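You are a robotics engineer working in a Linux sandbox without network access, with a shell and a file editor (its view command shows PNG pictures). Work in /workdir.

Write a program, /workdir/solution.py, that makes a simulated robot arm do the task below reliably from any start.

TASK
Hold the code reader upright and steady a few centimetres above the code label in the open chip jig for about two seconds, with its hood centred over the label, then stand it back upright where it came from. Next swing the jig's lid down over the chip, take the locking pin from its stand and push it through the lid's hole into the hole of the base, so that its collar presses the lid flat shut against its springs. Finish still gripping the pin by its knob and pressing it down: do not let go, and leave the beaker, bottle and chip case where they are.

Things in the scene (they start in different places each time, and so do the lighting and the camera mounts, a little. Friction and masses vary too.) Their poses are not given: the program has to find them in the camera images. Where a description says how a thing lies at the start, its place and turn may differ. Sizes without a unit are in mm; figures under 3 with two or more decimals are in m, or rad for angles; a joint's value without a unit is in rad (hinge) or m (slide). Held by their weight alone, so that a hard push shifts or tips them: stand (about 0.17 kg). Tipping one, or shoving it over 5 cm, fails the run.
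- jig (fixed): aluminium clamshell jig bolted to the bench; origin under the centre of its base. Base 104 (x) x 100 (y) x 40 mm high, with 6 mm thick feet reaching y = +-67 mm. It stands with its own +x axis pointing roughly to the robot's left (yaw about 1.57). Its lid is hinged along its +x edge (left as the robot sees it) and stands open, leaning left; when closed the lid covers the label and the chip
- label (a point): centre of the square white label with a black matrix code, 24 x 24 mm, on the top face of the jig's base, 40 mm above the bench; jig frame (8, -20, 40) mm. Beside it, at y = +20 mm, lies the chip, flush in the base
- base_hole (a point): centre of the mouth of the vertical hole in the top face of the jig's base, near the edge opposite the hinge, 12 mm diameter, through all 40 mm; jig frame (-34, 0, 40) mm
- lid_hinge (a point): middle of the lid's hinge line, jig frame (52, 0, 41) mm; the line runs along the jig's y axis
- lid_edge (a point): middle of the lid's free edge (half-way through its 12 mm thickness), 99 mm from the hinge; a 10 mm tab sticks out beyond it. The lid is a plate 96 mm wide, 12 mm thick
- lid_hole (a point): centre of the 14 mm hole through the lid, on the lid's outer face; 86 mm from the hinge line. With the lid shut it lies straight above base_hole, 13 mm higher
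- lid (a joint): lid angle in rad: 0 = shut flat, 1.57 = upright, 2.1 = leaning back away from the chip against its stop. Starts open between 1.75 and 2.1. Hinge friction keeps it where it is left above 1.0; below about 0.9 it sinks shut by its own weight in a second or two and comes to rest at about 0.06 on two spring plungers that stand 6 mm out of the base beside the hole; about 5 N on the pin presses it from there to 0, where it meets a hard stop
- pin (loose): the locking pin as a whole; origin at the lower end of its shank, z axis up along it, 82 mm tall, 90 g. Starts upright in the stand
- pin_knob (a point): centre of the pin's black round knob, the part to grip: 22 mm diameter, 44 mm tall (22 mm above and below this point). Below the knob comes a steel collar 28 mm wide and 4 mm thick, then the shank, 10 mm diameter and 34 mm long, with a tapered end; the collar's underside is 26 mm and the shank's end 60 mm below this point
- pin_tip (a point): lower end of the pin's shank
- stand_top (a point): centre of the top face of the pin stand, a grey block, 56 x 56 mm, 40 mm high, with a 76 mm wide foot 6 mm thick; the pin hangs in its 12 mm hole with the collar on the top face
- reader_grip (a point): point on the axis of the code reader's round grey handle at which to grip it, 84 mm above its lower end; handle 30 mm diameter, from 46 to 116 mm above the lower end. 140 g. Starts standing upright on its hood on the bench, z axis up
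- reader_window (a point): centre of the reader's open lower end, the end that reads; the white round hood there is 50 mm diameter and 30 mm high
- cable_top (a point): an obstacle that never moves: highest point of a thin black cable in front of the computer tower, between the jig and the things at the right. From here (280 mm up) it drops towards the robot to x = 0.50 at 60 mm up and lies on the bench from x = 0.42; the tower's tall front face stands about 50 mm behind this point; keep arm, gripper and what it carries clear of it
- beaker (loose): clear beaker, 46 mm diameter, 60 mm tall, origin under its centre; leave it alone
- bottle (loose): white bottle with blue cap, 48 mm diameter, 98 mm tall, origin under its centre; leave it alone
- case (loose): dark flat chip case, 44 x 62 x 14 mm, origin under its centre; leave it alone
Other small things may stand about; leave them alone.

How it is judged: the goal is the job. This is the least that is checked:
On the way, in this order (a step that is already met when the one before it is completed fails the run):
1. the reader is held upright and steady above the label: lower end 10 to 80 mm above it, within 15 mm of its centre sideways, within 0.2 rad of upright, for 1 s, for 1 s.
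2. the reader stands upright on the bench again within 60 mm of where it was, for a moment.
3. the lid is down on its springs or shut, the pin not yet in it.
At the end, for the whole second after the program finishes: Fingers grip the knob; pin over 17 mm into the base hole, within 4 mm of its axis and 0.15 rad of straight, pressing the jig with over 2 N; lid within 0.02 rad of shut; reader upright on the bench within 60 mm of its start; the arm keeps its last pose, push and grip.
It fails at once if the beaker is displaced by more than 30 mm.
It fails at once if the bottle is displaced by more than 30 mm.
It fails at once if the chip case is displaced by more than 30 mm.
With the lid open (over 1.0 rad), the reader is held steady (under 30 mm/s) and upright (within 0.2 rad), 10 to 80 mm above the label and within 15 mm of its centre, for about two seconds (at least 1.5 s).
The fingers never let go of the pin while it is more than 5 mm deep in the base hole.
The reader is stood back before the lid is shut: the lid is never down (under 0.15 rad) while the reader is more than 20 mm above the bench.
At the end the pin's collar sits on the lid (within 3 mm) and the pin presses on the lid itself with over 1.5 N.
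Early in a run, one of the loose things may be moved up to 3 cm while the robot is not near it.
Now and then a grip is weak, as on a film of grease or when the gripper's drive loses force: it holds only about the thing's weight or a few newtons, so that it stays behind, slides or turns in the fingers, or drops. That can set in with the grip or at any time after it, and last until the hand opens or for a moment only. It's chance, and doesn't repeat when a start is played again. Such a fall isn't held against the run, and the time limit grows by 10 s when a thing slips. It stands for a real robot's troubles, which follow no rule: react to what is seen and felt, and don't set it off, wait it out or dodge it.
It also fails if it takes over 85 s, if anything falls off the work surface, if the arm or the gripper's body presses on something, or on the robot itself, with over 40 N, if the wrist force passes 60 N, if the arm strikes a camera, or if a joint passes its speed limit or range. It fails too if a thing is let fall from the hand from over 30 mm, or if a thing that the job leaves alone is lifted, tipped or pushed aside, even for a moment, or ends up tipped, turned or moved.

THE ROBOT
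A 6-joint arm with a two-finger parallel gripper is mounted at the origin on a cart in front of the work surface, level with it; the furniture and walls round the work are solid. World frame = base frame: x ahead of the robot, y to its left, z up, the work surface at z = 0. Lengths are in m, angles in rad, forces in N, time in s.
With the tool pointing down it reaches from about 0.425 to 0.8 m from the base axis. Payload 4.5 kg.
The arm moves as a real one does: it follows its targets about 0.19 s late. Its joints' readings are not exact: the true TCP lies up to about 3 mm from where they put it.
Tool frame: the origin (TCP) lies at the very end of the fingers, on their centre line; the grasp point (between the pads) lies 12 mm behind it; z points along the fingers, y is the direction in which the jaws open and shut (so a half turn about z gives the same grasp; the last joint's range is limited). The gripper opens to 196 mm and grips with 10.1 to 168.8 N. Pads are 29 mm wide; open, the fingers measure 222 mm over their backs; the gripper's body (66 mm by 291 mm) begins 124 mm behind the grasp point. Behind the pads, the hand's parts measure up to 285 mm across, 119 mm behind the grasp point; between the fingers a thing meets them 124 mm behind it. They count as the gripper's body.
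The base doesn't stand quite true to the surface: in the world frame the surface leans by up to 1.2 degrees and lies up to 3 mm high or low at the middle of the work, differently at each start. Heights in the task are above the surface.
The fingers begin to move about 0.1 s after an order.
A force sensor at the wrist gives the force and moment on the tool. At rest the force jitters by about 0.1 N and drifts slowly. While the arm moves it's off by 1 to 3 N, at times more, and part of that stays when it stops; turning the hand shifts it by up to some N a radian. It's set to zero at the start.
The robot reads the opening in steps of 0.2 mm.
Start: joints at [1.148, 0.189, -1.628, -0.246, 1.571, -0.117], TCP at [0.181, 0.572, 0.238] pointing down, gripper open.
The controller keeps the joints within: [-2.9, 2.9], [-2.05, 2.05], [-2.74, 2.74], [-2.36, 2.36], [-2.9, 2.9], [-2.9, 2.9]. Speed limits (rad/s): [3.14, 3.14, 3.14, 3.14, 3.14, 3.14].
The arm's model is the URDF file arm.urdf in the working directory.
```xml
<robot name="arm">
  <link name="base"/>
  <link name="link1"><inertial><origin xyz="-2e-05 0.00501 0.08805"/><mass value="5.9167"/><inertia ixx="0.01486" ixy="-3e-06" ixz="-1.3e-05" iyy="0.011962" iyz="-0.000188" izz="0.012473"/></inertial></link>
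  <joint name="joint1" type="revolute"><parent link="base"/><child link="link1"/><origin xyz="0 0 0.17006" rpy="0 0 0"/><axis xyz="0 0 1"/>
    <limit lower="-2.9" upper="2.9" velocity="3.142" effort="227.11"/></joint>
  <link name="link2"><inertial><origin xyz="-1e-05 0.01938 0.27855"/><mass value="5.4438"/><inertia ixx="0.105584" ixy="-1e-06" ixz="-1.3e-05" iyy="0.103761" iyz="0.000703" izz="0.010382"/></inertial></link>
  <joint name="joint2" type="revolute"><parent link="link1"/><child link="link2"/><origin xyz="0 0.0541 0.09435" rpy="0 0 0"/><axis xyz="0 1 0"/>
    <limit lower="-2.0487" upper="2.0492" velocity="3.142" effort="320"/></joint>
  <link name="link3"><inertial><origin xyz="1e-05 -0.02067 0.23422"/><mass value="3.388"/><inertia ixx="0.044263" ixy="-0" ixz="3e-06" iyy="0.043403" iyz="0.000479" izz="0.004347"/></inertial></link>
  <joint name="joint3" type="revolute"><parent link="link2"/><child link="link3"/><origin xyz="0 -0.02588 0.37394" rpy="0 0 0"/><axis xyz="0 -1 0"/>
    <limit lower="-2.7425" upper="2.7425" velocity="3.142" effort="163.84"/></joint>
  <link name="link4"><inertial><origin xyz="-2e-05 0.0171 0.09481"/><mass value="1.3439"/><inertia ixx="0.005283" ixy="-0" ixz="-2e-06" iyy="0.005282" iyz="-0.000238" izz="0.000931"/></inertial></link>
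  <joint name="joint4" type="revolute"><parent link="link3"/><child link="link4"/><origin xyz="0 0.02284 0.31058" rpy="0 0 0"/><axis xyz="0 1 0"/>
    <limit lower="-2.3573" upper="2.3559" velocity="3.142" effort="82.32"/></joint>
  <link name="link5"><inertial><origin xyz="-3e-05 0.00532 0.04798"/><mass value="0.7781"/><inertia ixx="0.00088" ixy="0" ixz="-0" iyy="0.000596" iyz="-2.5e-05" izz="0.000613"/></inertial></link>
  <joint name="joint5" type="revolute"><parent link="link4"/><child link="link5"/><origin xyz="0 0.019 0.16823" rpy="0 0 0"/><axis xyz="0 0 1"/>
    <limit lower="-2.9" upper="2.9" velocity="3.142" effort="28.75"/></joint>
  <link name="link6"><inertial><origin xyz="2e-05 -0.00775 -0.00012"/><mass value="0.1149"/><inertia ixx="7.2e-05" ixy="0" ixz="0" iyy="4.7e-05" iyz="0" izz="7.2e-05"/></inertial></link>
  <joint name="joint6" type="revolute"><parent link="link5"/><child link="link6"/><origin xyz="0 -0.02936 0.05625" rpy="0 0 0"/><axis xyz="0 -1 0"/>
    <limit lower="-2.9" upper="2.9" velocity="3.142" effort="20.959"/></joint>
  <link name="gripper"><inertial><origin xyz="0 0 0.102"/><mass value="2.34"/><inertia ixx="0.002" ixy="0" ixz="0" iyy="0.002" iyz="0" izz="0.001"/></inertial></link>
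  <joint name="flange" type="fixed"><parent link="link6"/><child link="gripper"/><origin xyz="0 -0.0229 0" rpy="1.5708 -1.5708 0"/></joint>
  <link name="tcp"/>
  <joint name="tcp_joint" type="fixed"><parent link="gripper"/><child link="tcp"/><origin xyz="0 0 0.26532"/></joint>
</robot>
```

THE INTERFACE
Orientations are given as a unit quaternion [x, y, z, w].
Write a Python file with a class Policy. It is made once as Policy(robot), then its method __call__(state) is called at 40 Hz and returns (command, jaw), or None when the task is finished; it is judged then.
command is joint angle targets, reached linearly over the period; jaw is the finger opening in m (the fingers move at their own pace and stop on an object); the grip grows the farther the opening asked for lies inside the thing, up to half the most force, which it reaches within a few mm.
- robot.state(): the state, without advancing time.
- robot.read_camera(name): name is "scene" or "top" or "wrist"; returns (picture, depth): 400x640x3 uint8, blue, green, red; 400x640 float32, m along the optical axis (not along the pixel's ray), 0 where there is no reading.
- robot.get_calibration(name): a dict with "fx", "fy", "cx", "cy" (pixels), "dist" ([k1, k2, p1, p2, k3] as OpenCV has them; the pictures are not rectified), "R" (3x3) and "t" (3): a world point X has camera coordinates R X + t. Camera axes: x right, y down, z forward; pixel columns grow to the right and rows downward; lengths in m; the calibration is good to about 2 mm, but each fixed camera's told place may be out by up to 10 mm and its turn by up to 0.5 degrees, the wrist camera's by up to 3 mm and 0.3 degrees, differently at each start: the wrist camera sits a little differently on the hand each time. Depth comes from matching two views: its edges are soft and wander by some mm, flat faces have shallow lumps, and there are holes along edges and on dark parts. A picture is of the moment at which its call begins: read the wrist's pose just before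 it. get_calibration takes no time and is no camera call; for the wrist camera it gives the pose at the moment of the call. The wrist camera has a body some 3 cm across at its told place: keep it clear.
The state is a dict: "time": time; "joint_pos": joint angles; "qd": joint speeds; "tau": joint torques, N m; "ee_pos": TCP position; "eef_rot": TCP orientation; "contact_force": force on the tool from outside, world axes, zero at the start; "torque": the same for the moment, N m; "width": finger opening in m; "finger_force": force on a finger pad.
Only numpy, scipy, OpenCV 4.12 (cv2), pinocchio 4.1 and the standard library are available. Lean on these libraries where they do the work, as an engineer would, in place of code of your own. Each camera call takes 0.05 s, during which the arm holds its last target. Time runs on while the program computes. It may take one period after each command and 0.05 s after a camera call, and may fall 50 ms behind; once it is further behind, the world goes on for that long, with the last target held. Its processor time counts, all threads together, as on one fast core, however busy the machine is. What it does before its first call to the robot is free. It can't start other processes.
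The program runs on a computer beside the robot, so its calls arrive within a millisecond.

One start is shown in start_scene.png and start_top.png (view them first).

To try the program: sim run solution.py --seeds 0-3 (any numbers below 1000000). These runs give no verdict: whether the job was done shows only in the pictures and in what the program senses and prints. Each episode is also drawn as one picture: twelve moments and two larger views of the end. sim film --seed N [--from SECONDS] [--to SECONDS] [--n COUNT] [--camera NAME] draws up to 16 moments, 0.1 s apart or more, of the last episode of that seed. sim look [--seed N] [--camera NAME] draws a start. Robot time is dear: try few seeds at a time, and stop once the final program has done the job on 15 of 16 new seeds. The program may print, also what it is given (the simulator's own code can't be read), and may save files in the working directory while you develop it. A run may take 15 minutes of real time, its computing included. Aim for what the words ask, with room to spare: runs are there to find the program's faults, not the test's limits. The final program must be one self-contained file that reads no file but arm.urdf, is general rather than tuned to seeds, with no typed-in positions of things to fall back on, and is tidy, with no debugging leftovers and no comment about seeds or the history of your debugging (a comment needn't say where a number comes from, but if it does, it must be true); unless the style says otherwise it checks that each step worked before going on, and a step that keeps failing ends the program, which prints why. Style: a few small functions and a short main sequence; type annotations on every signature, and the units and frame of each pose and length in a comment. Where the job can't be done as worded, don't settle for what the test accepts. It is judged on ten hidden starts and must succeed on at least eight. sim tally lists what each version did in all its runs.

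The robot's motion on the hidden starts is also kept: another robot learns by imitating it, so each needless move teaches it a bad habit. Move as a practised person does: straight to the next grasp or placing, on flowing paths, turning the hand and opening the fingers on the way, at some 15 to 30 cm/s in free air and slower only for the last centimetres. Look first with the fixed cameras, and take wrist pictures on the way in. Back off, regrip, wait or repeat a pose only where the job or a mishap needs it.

```bash
cd /workdir; ls -la; sim --help; nproc; python3 -V
```

View /workdir/start_scene.png

View /workdir/start_top.png

```text
total 692
drwxr-xr-x  3 agent agent   4096 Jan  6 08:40 .
drwxr-xr-x 23 root  root    4096 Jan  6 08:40 ..
-rw-r--r--  1 agent agent   3059 Jan  1  1970 arm.urdf
drwxr-xr-x  2 agent agent   4096 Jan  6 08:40 pics
-rw-r--r--  1 agent agent 328298 Jan  1  1970 start_scene.png
-rw-r--r--  1 agent agent 359710 Jan  1  1970 start_top.png
usage: sim [-h] {run,look,film,tally} ...

positional arguments:
  {run,look,film,tally}

options:
  -h, --help            show this help message and exit
4
Python 3.13.15
```

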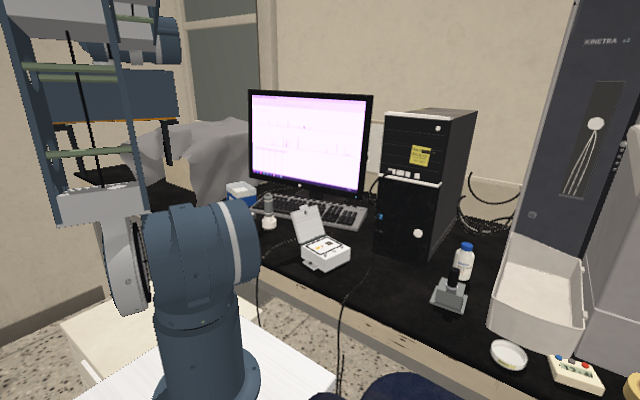

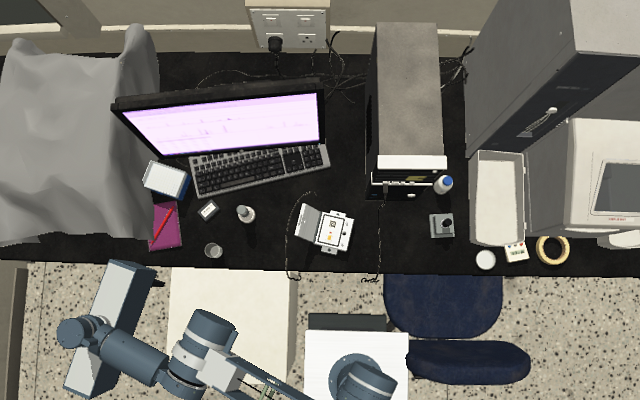

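```bash
cd /workdir; for c in run look film tally; do sim $c --help; done; ls pics; cat arm.urdf | head -5; sim tally; python3 -c "import matplotlib; print('mpl')"
```

```bash
cd /workdir; mkdir -p dev data; cat > dev/grab.py <<'E'
import numpy as np, pickle, time, os
class Policy:
    def __init__(s, robot):
        s.r=robot
        d={'state':robot.state()}
        for n in ('top','scene','wrist'):
            d[n]=(robot.read_camera(n),robot.get_calibration(n))
        print(d['state']); print({n:d[n][1] for n in ('top','scene','wrist')}); print(robot.state()['time'])
        pickle.dump(d,open('/workdir/data/start_%d.pkl'%(time.time()*1000),'wb'))
    def __call__(s,st): return None
E
time sim run dev/grab.py --seeds 0-1; ls data pics
```

```text
usage: sim run [-h] [--seeds SEEDS] [--film] program

positional arguments:
  program

options:
  -h, --help     show this help message and exit
  --seeds SEEDS
  --film
usage: sim look [-h] [--seed SEED] [--camera CAMERA]

options:
  -h, --help       show this help message and exit
  --seed SEED
  --camera CAMERA
usage: sim film [-h] [--seed SEED] [--from START] [--to STOP] [--n N]
                [--camera CAMERA]

options:
  -h, --help       show this help message and exit
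  --seed SEED
  --from START
  --to STOP
  --n N
  --camera CAMERA
usage: sim tally [-h] [program]

positional arguments:
  program

options:
  -h, --help  show this help message and exit
<robot name="arm">
  <link name="base"/>
  <link name="link1"><inertial><origin xyz="-2e-05 0.00501 0.08805"/><mass value="5.9167"/><inertia ixx="0.01486" ixy="-3e-06" ixz="-1.3e-05" iyy="0.011962" iyz="-0.000188" izz="0.012473"/></inertial></link>
  <joint name="joint1" type="revolute"><parent link="base"/><child link="link1"/><origin xyz="0 0 0.17006" rpy="0 0 0"/><axis xyz="0 0 1"/>
    <limit lower="-2.9" upper="2.9" velocity="3.142" effort="227.11"/></joint>
no runs yet
Traceback (most recent call last):
  File "<string>", line 1, in <module>
    import matplotlib; print('mpl')
    ^^^^^^^^^^^^^^^^^
ModuleNotFoundError: No module named 'matplotlib'
```

```text
seed 0: ran (1.45 s)
  peaks (forces smoothed over 0.04 s; joint_speed as a share of its limit): {'wrist_N': 0.05, 'joint_speed': 0.0}
  printed:
    {'time': 0.0, 'joint_pos': array([ 1.14798553,  0.18887186, -1.62874129, -0.24561511,  1.57080226,
           -0.11704109]), 'qd': array([ 0.00054736, -0.0010439 , -0.00093001, -0.00061467, -0.00081956,
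            0.00038962]), 'tau': array([-1.18197322e-01, -4.30523846e+01,  2.91748638e+01, -8.18280887e+00,
           -1.76183111e-02,  1.52336428e-03]), 'ee_pos': array([0.18044576, 0.57178395, 0.23797013]), 'eef_rot': array([ 8.06544109e-01,  5.91173612e-01, -5.24242331e-04,  2.93608162e-04]), 'contact_force': array([0., 0., 0.]), 'torque': array([-4.76335004e-05, -6.70218568e-04,  4.05422182e-04]), 'finger_force': 0.0, 'width': 0.19655899999999998}
    {'top': {'fx': 473.41530667134566, 'fy': 473.41530667134566, 'cx': 321.64736489942726, 'cy': 209.68206409464727, 'dist': array([-0.10580142,  0.        ,  0.        ,  0.        ,  0.        ]), 'R': array([[-2.32225716e-04, -9.99957536e-01, -9.21265821e-03],
           [-9.87313152e-01,  1.69210205e-03, -1.58776181e-01],
           [ 1.58785028e-01,  9.05890671e-03, -9.87271620e-01]]), 't': array([0.1265352 , 0.53094173, 1.41098575])}, 'scene': {'fx': 310.63791196552063, 'fy': 310.63791196552063, 'cx': 320.8798767717275, 'cy': 200.85051836651414, 'dist': array([0.01256854, 0.        , 0.        , 0.        , 0.        ]), 'R': array([[ 0.57472752, -0.8172082 , -0.04311657],
           [-0.30799401, -0.16719168, -0.93658242],
           [ 0.7581741 ,  0.55155934, -0.34778489]]), 't': array([-0.19538151,  0.33215906,  0.53488122])}, 'wrist': {'fx': 279.15689377726943, 'fy': 279.15689377726943, 'cx': 320.8247034105898, 'cy': 204.22498647381278, 'dist': array([0.01031731, 0.        , 0.        , 0.        , 0.        ]), 'R': array([[ 9.53614298e-01, -3.01031106e-01,  2.07265091e-04],
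           [-2.95316468e-01, -9.35377350e-01,  1.94569773e-01],
           [-5.83776828e-02, -1.85605726e-01, -9.80888659e-01]]), 't': array([-0.00129032,  0.56277336,  0.60464293])}}
    0.15
seed 1: ran (1.45 s)
  peaks (forces smoothed over 0.04 s; joint_speed as a share of its limit): {'wrist_N': 0.04, 'joint_speed': 0.0}
  printed:
    {'time': 0.0, 'joint_pos': array([ 1.14801025,  0.18889143, -1.62877147, -0.24563362,  1.57081221,
           -0.11699066]), 'qd': array([-1.51812699e-04, -6.56565966e-04, -1.08655729e-03, -3.26870406e-05,
            1.01337265e-03,  1.17449920e-03]), 'tau': array([-6.19299472e-01, -4.24209934e+01,  2.93281593e+01, -8.23961042e+00,
           -4.64156082e-02,  3.46354136e-03]), 'ee_pos': array([0.18042607, 0.57178376, 0.23794677]), 'eef_rot': array([ 8.06551706e-01,  5.91163231e-01, -5.40278804e-04,  2.97004644e-04]), 'contact_force': array([0., 0., 0.]), 'torque': array([0.00776821, 0.00517851, 0.00292715]), 'finger_force': 0.0, 'width': 0.19655899999999998}
    {'top': {'fx': 473.41530667134566, 'fy': 473.41530667134566, 'cx': 321.64736489942726, 'cy': 209.68206409464727, 'dist': array([-0.10580142,  0.        ,  0.        ,  0.        ,  0.        ]), 'R': array([[-0.0189627 , -0.99981598,  0.00290374],
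           [-0.99274357,  0.01848348, -0.1188216 ],
           [ 0.11874606, -0.00513585, -0.99291137]]), 't': array([0.12348792, 0.48906422, 1.42332257])}, 'scene': {'fx': 310.63791196552063, 'fy': 310.63791196552063, 'cx': 320.8798767717275, 'cy': 200.85051836651414, 'dist': array([0.01256854, 0.        , 0.        , 0.        , 0.        ]), 'R': array([[ 0.58132197, -0.81355552, -0.01386299],
           [-0.30531151, -0.20230281, -0.93051515],
           [ 0.75422122,  0.54516144, -0.36599094]]), 't': array([-0.20106378,  0.34087516,  0.51172015])}, 'wrist': {'fx': 279.15689377726943, 'fy': 279.15689377726943, 'cx': 320.8247034105898, 'cy': 204.22498647381278, 'dist': array([0.01031731, 0.        , 0.        , 0.        , 0.        ]), 'R': array([[ 9.53615978e-01, -3.01025789e-01,  2.02846907e-04],
           [-2.95310224e-01, -9.35378594e-01,  1.94573272e-01],
           [-5.83818342e-02, -1.85608084e-01, -9.80887965e-01]]), 't': array([-0.00128892,  0.5627707 ,  0.60464344])}}
    0.15
2 run
data:
start_1799224918589.pkl
start_1799224918622.pkl

pics:

real	0m5.859s
user	0m0.022s
sys	0m0.007s
```

```bash
cd /workdir; sim run dev/grab.py --seeds 2-11 >/dev/null; ls data pics; cat > dev/v.py <<'E'
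import pickle,glob,cv2,numpy as np
fs=sorted(glob.glob('data/start_*'))
T=[];S=[]
for f in fs:
    d=pickle.load(open(f,'rb'))
    T.append(cv2.resize(d['top'][0][0][150:290,140:500],None,fx=2,fy=2,interpolation=cv2.INTER_CUBIC))
    S.append(cv2.resize(d['scene'][0][0][170:330,200:520],None,fx=2,fy=2,interpolation=cv2.INTER_CUBIC))
g=lambda L,c:np.vstack([np.hstack(L[i:i+c]) for i in range(0,len(L),c)])
cv2.imwrite('data/t.png',g(T,2));cv2.imwrite('data/s.png',g(S,3))
d=pickle.load(open(fs[0],'rb'))
def dv(z,a,b): return cv2.applyColorMap(np.clip((z-a)/(b-a)*255,0,255).astype('u1'),cv2.COLORMAP_TURBO)
cv2.imwrite('data/d.png',np.vstack([np.hstack([d[n][0][0],dv(d[n][0][1],a,b)]) for n,a,b in (('top',1.1,1.6),('scene',.5,1.5),('wrist',.2,1.4))]))
E
python3 dev/v.py
```

View /workdir/data/t.png

View /workdir/data/s.png

View /workdir/data/d.png

```text
data:
start_1799224918589.pkl
start_1799224918622.pkl
start_1799224933616.pkl
start_1799224933677.pkl
start_1799224934259.pkl
start_1799224934440.pkl
start_1799224938336.pkl
start_1799224938587.pkl
start_1799224939039.pkl
start_1799224939345.pkl
start_1799224941815.pkl
start_1799224941909.pkl

pics:
```

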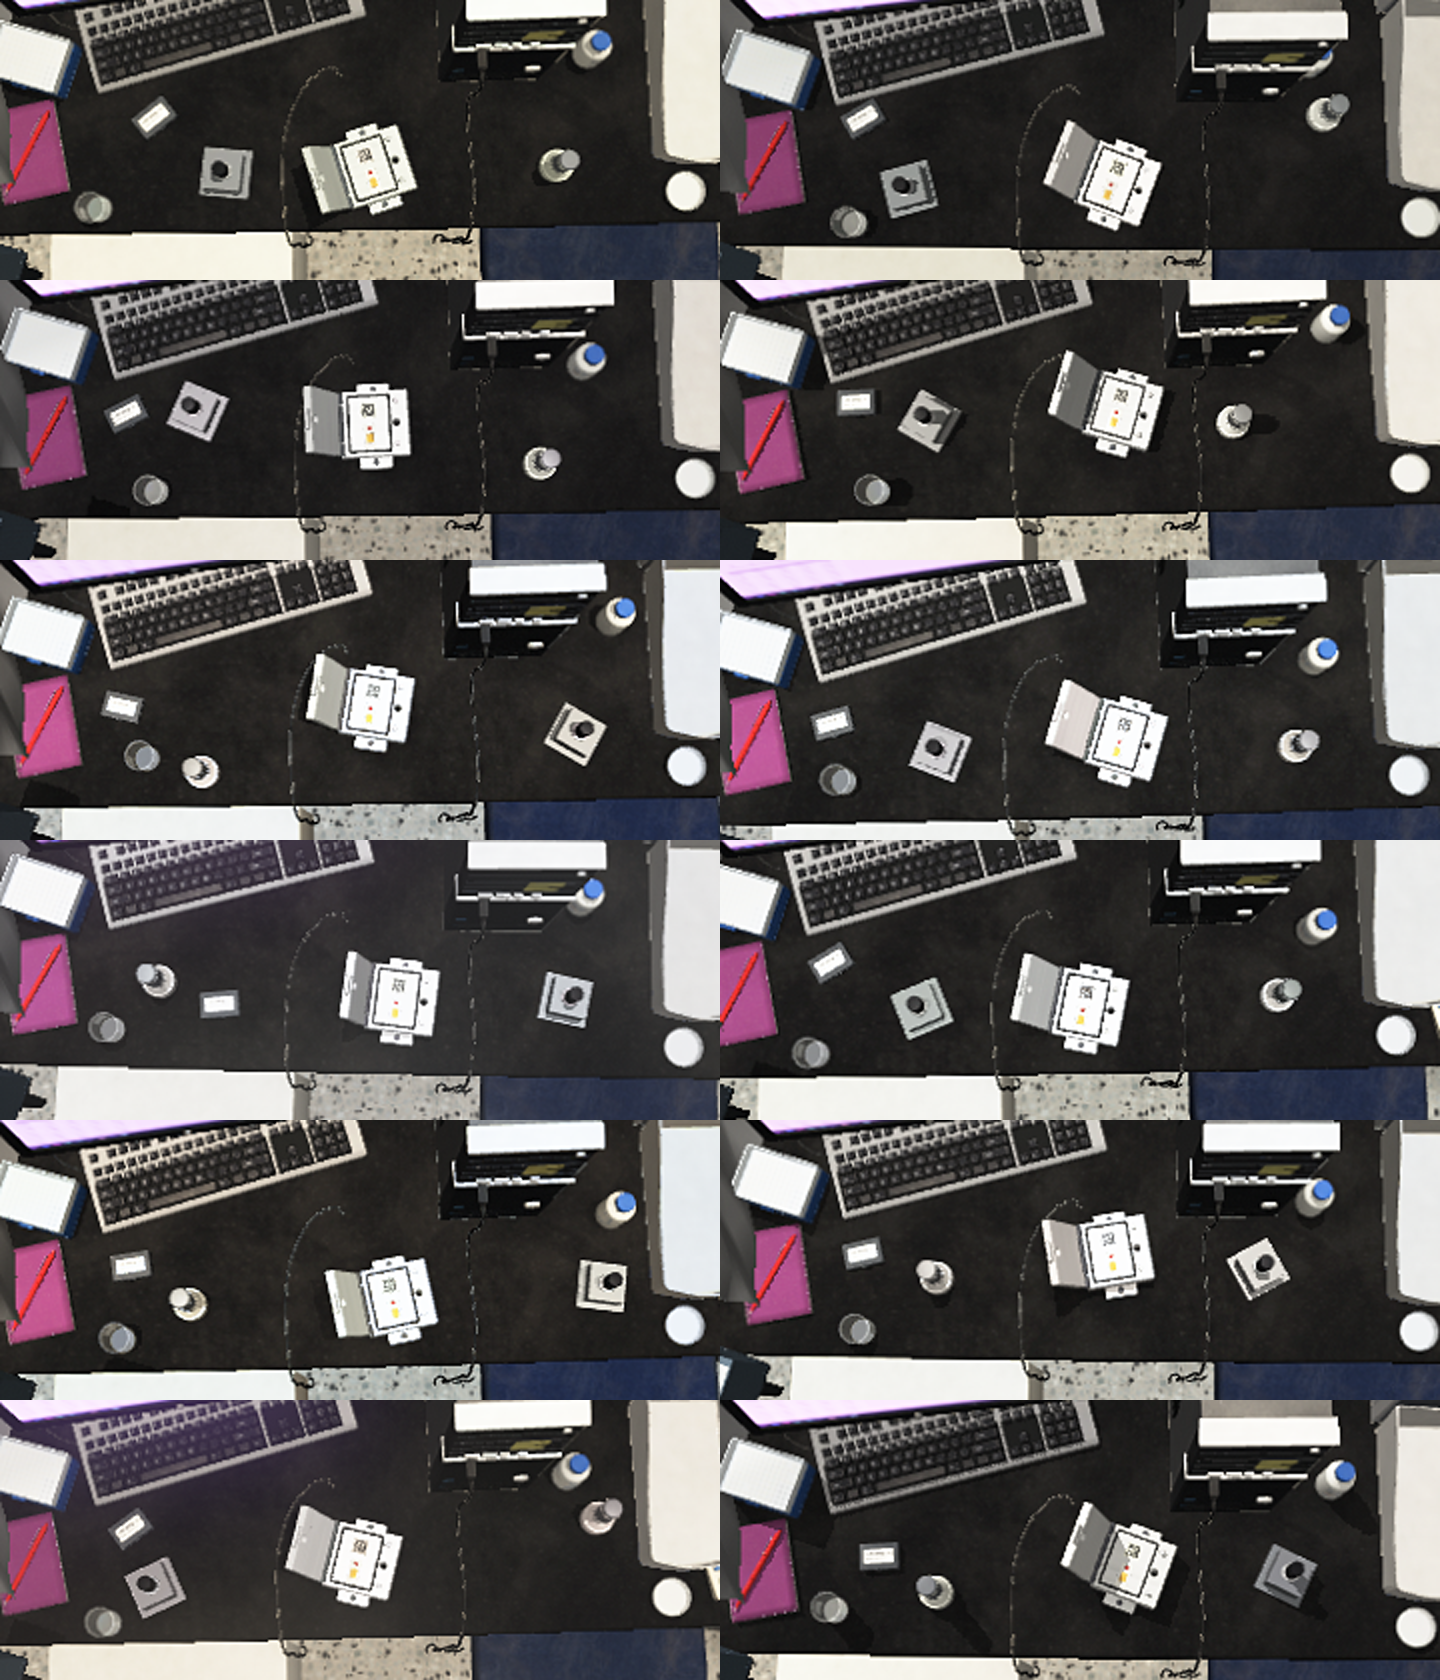

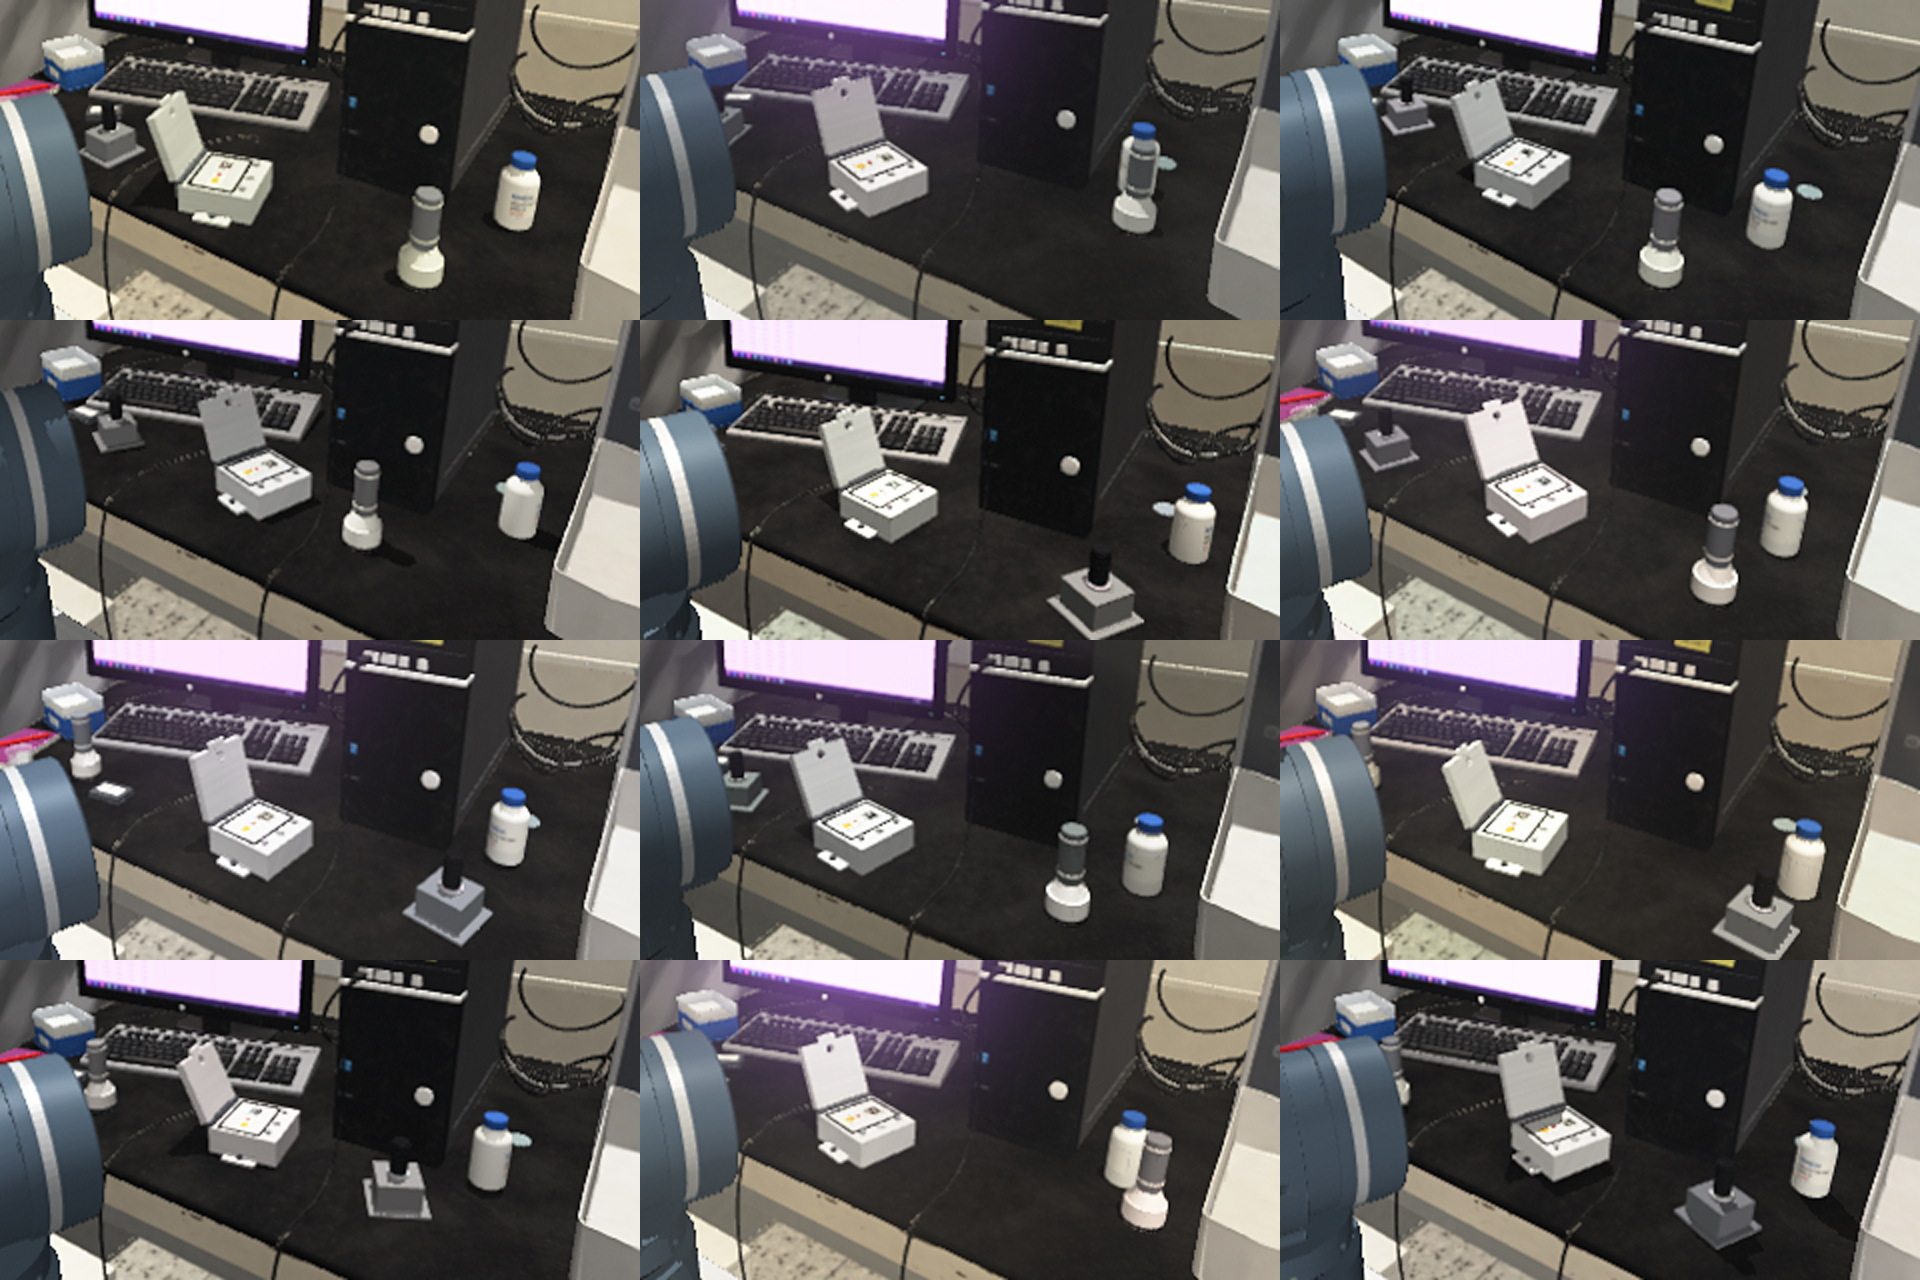

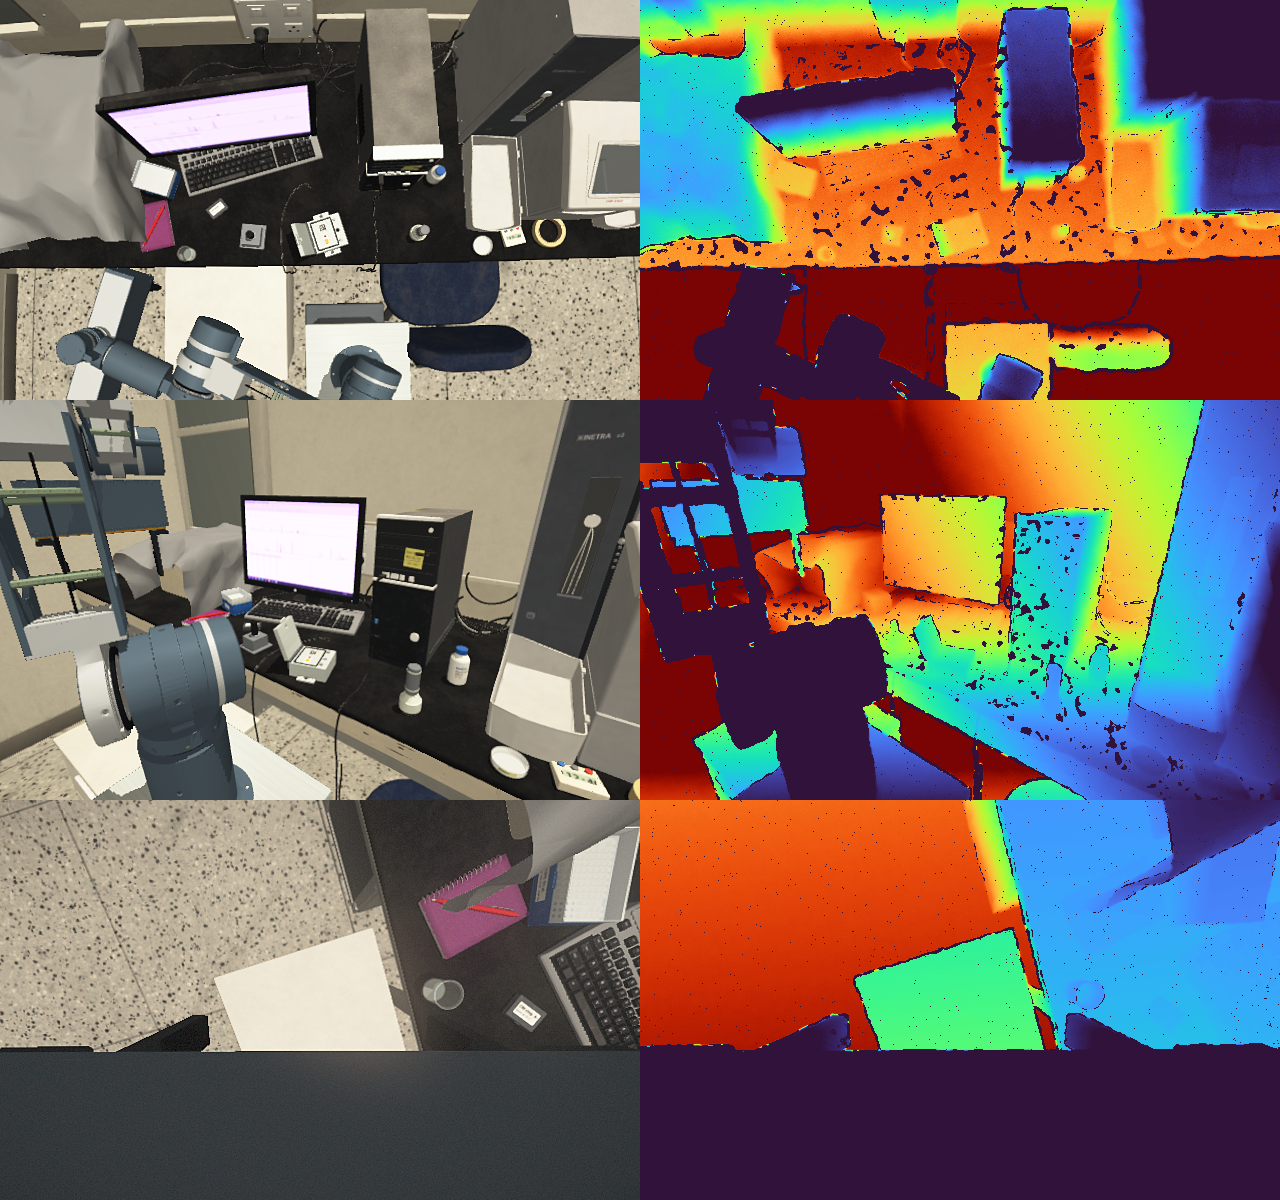

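```bash
cd /workdir; cat > dev/v2.py <<'E'
import pickle,glob,cv2,numpy as np
from scipy.spatial.transform import Rotation as Ro
np.set_printoptions(precision=4,suppress=True)
fs=sorted(glob.glob('data/start_*'))
def cloud(im,z,c):
    v,u=np.nonzero(z>0)
    K=np.array([[c['fx'],0,c['cx']],[0,c['fy'],c['cy']],[0,0,1]])
    n=cv2.undistortPoints(np.c_[u,v].astype('f4')[:,None],K,c['dist'])[:,0]
    P=np.c_[n,np.ones(len(n))]*z[v,u][:,None]
    return (P-c['t'])@c['R'],im[v,u]
out=[]
for k,f in enumerate(fs):
    d=pickle.load(open(f,'rb'))
    s=d['state'];R=Ro.from_quat(s['eef_rot']).as_matrix();c=d['wrist'][1]
    if k<2:
        print(R,'\ncam in tool',R.T@(-c['R'].T@c['t']-s['ee_pos']),'\n',R.T@c['R'].T)
        for n in('top','scene'): print(n,-d[n][1]['R'].T@d[n][1]['t'])
        P,_=cloud(*d['wrist'][0],c); P=(P-s['ee_pos'])@R; P=P[P[:,2]<0.02]
        for z0 in np.arange(-.2,.01,.01):
            Q=P[(P[:,2]>z0)&(P[:,2]<z0+.01)&(P[:,1]>0)]
            if len(Q)>3: print(round(z0,3),len(Q),Q.min(0),Q.max(0))
    if k<4:
      row=[]
      for n in('top','scene'):
        P,C=cloud(*d[n][0],d[n][1])
        H=np.full((300,600),-1.)
        i=((0.95-P[:,0])/.002).astype(int);j=((0.6-P[:,1])/.002).astype(int)
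        m=(i>=0)&(i<300)&(j>=0)&(j<600)
        np.maximum.at(H,(i[m],j[m]),P[m,2]);H=cv2.dilate(H,np.ones((2,2)))
        im=cv2.applyColorMap(np.clip((H+.02)/.22*255,0,255).astype('u1'),cv2.COLORMAP_TURBO)
        im=cv2.resize(im,None,fx=1.5,fy=1.5,interpolation=0)
        for x in np.arange(.4,.95,.1): cv2.line(im,(0,int((.95-x)*750)),(900,int((.95-x)*750)),(255,255,255));cv2.putText(im,'%.1f'%x,(0,int((.95-x)*750)),0,.5,(255,255,255))
        for y in np.arange(-.5,.6,.1): cv2.line(im,(int((.6-y)*750),0),(int((.6-y)*750),450),(255,255,255));cv2.putText(im,'%.1f'%y,(int((.6-y)*750),440),0,.5,(255,255,255))
        row.append(im)
      out.append(np.hstack(row))
cv2.imwrite('data/h.png',np.vstack(out))
E
python3 dev/v2.py
```

View /workdir/data/h.png

```text
[[ 0.3011  0.9536 -0.0005]
 [ 0.9536 -0.3011 -0.0011]
 [-0.0012 -0.0002 -1.    ]] 
cam in tool [ 0.0698  0.0012 -0.2457] 
 [[ 0.     -0.9811 -0.1934]
 [ 1.     -0.      0.0004]
 [-0.0004 -0.1934  0.9811]]
top [0.3188 0.1217 1.471 ]
scene [-0.165  -0.3736  0.5017]
-0.2 10734 [ 0.0303  0.     -0.2   ] [ 0.0333  0.0706 -0.19  ]
-0.19 7695 [ 0.0306  0.     -0.19  ] [ 0.0331  0.0814 -0.18  ]
-0.18 5793 [ 0.0305  0.0001 -0.18  ] [ 0.033   0.0926 -0.17  ]
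-0.17 4620 [ 0.0307  0.     -0.17  ] [ 0.033   0.1034 -0.16  ]
-0.16 3691 [ 0.0307  0.0002 -0.16  ] [ 0.0328  0.1149 -0.15  ]
-0.15 1554 [ 0.0295  0.0002 -0.15  ] [ 0.0327  0.1234 -0.14  ]
-0.14 230 [ 0.0263  0.0001 -0.14  ] [ 0.0304  0.1312 -0.1302]
-0.13 356 [ 0.0229  0.0031 -0.13  ] [ 0.0273  0.1486 -0.1201]
-0.12 71 [ 0.0191  0.0029 -0.1197] [ 0.0251  0.1555 -0.1104]
-0.11 43 [ 0.0155  0.0188 -0.1099] [ 0.0211  0.1679 -0.1   ]
-0.1 66 [ 0.0125  0.0025 -0.0996] [ 0.0179  0.1765 -0.0901]
-0.09 147 [ 0.0089  0.0863 -0.0898] [ 0.0143  0.1771 -0.08  ]
-0.08 203 [ 0.005   0.0872 -0.08  ] [ 0.014   0.1758 -0.07  ]
-0.07 208 [ 0.0018  0.0877 -0.0699] [ 0.0135  0.1273 -0.06  ]
-0.06 200 [-0.002  0.091 -0.06 ] [ 0.0135  0.1276 -0.05  ]
-0.05 208 [-0.0057  0.0508 -0.05  ] [ 0.0136  0.1376 -0.04  ]
-0.04 199 [-0.0085  0.0548 -0.04  ] [ 0.0135  0.1395 -0.03  ]
-0.03 179 [-0.0113  0.0939 -0.0299] [ 0.0131  0.1304 -0.02  ]
-0.02 195 [-0.0141  0.0952 -0.02  ] [ 0.0133  0.1445 -0.01  ]
-0.01 113 [-0.0195  0.0953 -0.01  ] [ 0.1823  0.2249 -0.    ]
0.0 1999 [-0.02    0.0988  0.    ] [0.187  0.2565 0.01  ]
[[ 0.301   0.9536 -0.0005]
 [ 0.9536 -0.301  -0.0011]
 [-0.0012 -0.0001 -1.    ]] 
cam in tool [ 0.0698  0.0012 -0.2457] 
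 [[-0.     -0.9811 -0.1934]
 [ 1.     -0.0001  0.0003]
 [-0.0004 -0.1934  0.9811]]
top [0.3002 0.1128 1.4785]
scene [-0.1909 -0.3992  0.4887]
-0.2 10856 [ 0.0296  0.     -0.2   ] [ 0.033   0.0704 -0.19  ]
-0.19 7806 [ 0.0301  0.     -0.19  ] [ 0.0327  0.0813 -0.18  ]
-0.18 5835 [ 0.0301  0.0001 -0.18  ] [ 0.0326  0.0924 -0.17  ]
-0.17 4680 [ 0.0302  0.     -0.17  ] [ 0.0325  0.1041 -0.16  ]
-0.16 3753 [ 0.0302  0.0002 -0.16  ] [ 0.0325  0.1147 -0.15  ]
-0.15 1495 [ 0.0287  0.0002 -0.15  ] [ 0.0322  0.1237 -0.14  ]
-0.14 206 [ 0.0252  0.0017 -0.1399] [ 0.0297  0.1345 -0.13  ]
-0.13 386 [ 0.0217  0.0009 -0.13  ] [ 0.0275  0.1432 -0.12  ]
-0.12 59 [ 0.0183  0.0081 -0.1197] [ 0.0248  0.1575 -0.1103]
-0.11 46 [ 0.0146  0.0091 -0.1097] [ 0.0214  0.1641 -0.1004]
-0.1 63 [ 0.0099  0.0143 -0.0994] [ 0.0177  0.1724 -0.09  ]
-0.09 152 [ 0.0077  0.0822 -0.09  ] [ 0.0133  0.1553 -0.08  ]
-0.08 204 [ 0.0032  0.0151 -0.08  ] [ 0.0136  0.117  -0.0701]
-0.07 206 [ 0.0007  0.082  -0.0699] [ 0.0134  0.1255 -0.06  ]
-0.06 206 [-0.0045  0.0779 -0.06  ] [ 0.0133  0.1188 -0.05  ]
-0.05 207 [-0.0064  0.0917 -0.05  ] [ 0.013   0.1184 -0.0401]
-0.04 198 [-0.0087  0.0971 -0.04  ] [ 0.0131  0.1312 -0.03  ]
-0.03 202 [-0.0158  0.0422 -0.03  ] [ 0.0131  0.1952 -0.02  ]
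-0.02 169 [-0.0182  0.0238 -0.02  ] [ 0.0128  0.1287 -0.0101]
-0.01 1818 [-0.0234  0.0245 -0.01  ] [ 0.1827  0.2472 -0.    ]
0.0 2302 [-0.0257  0.0492  0.    ] [0.1875 0.2669 0.01  ]
```

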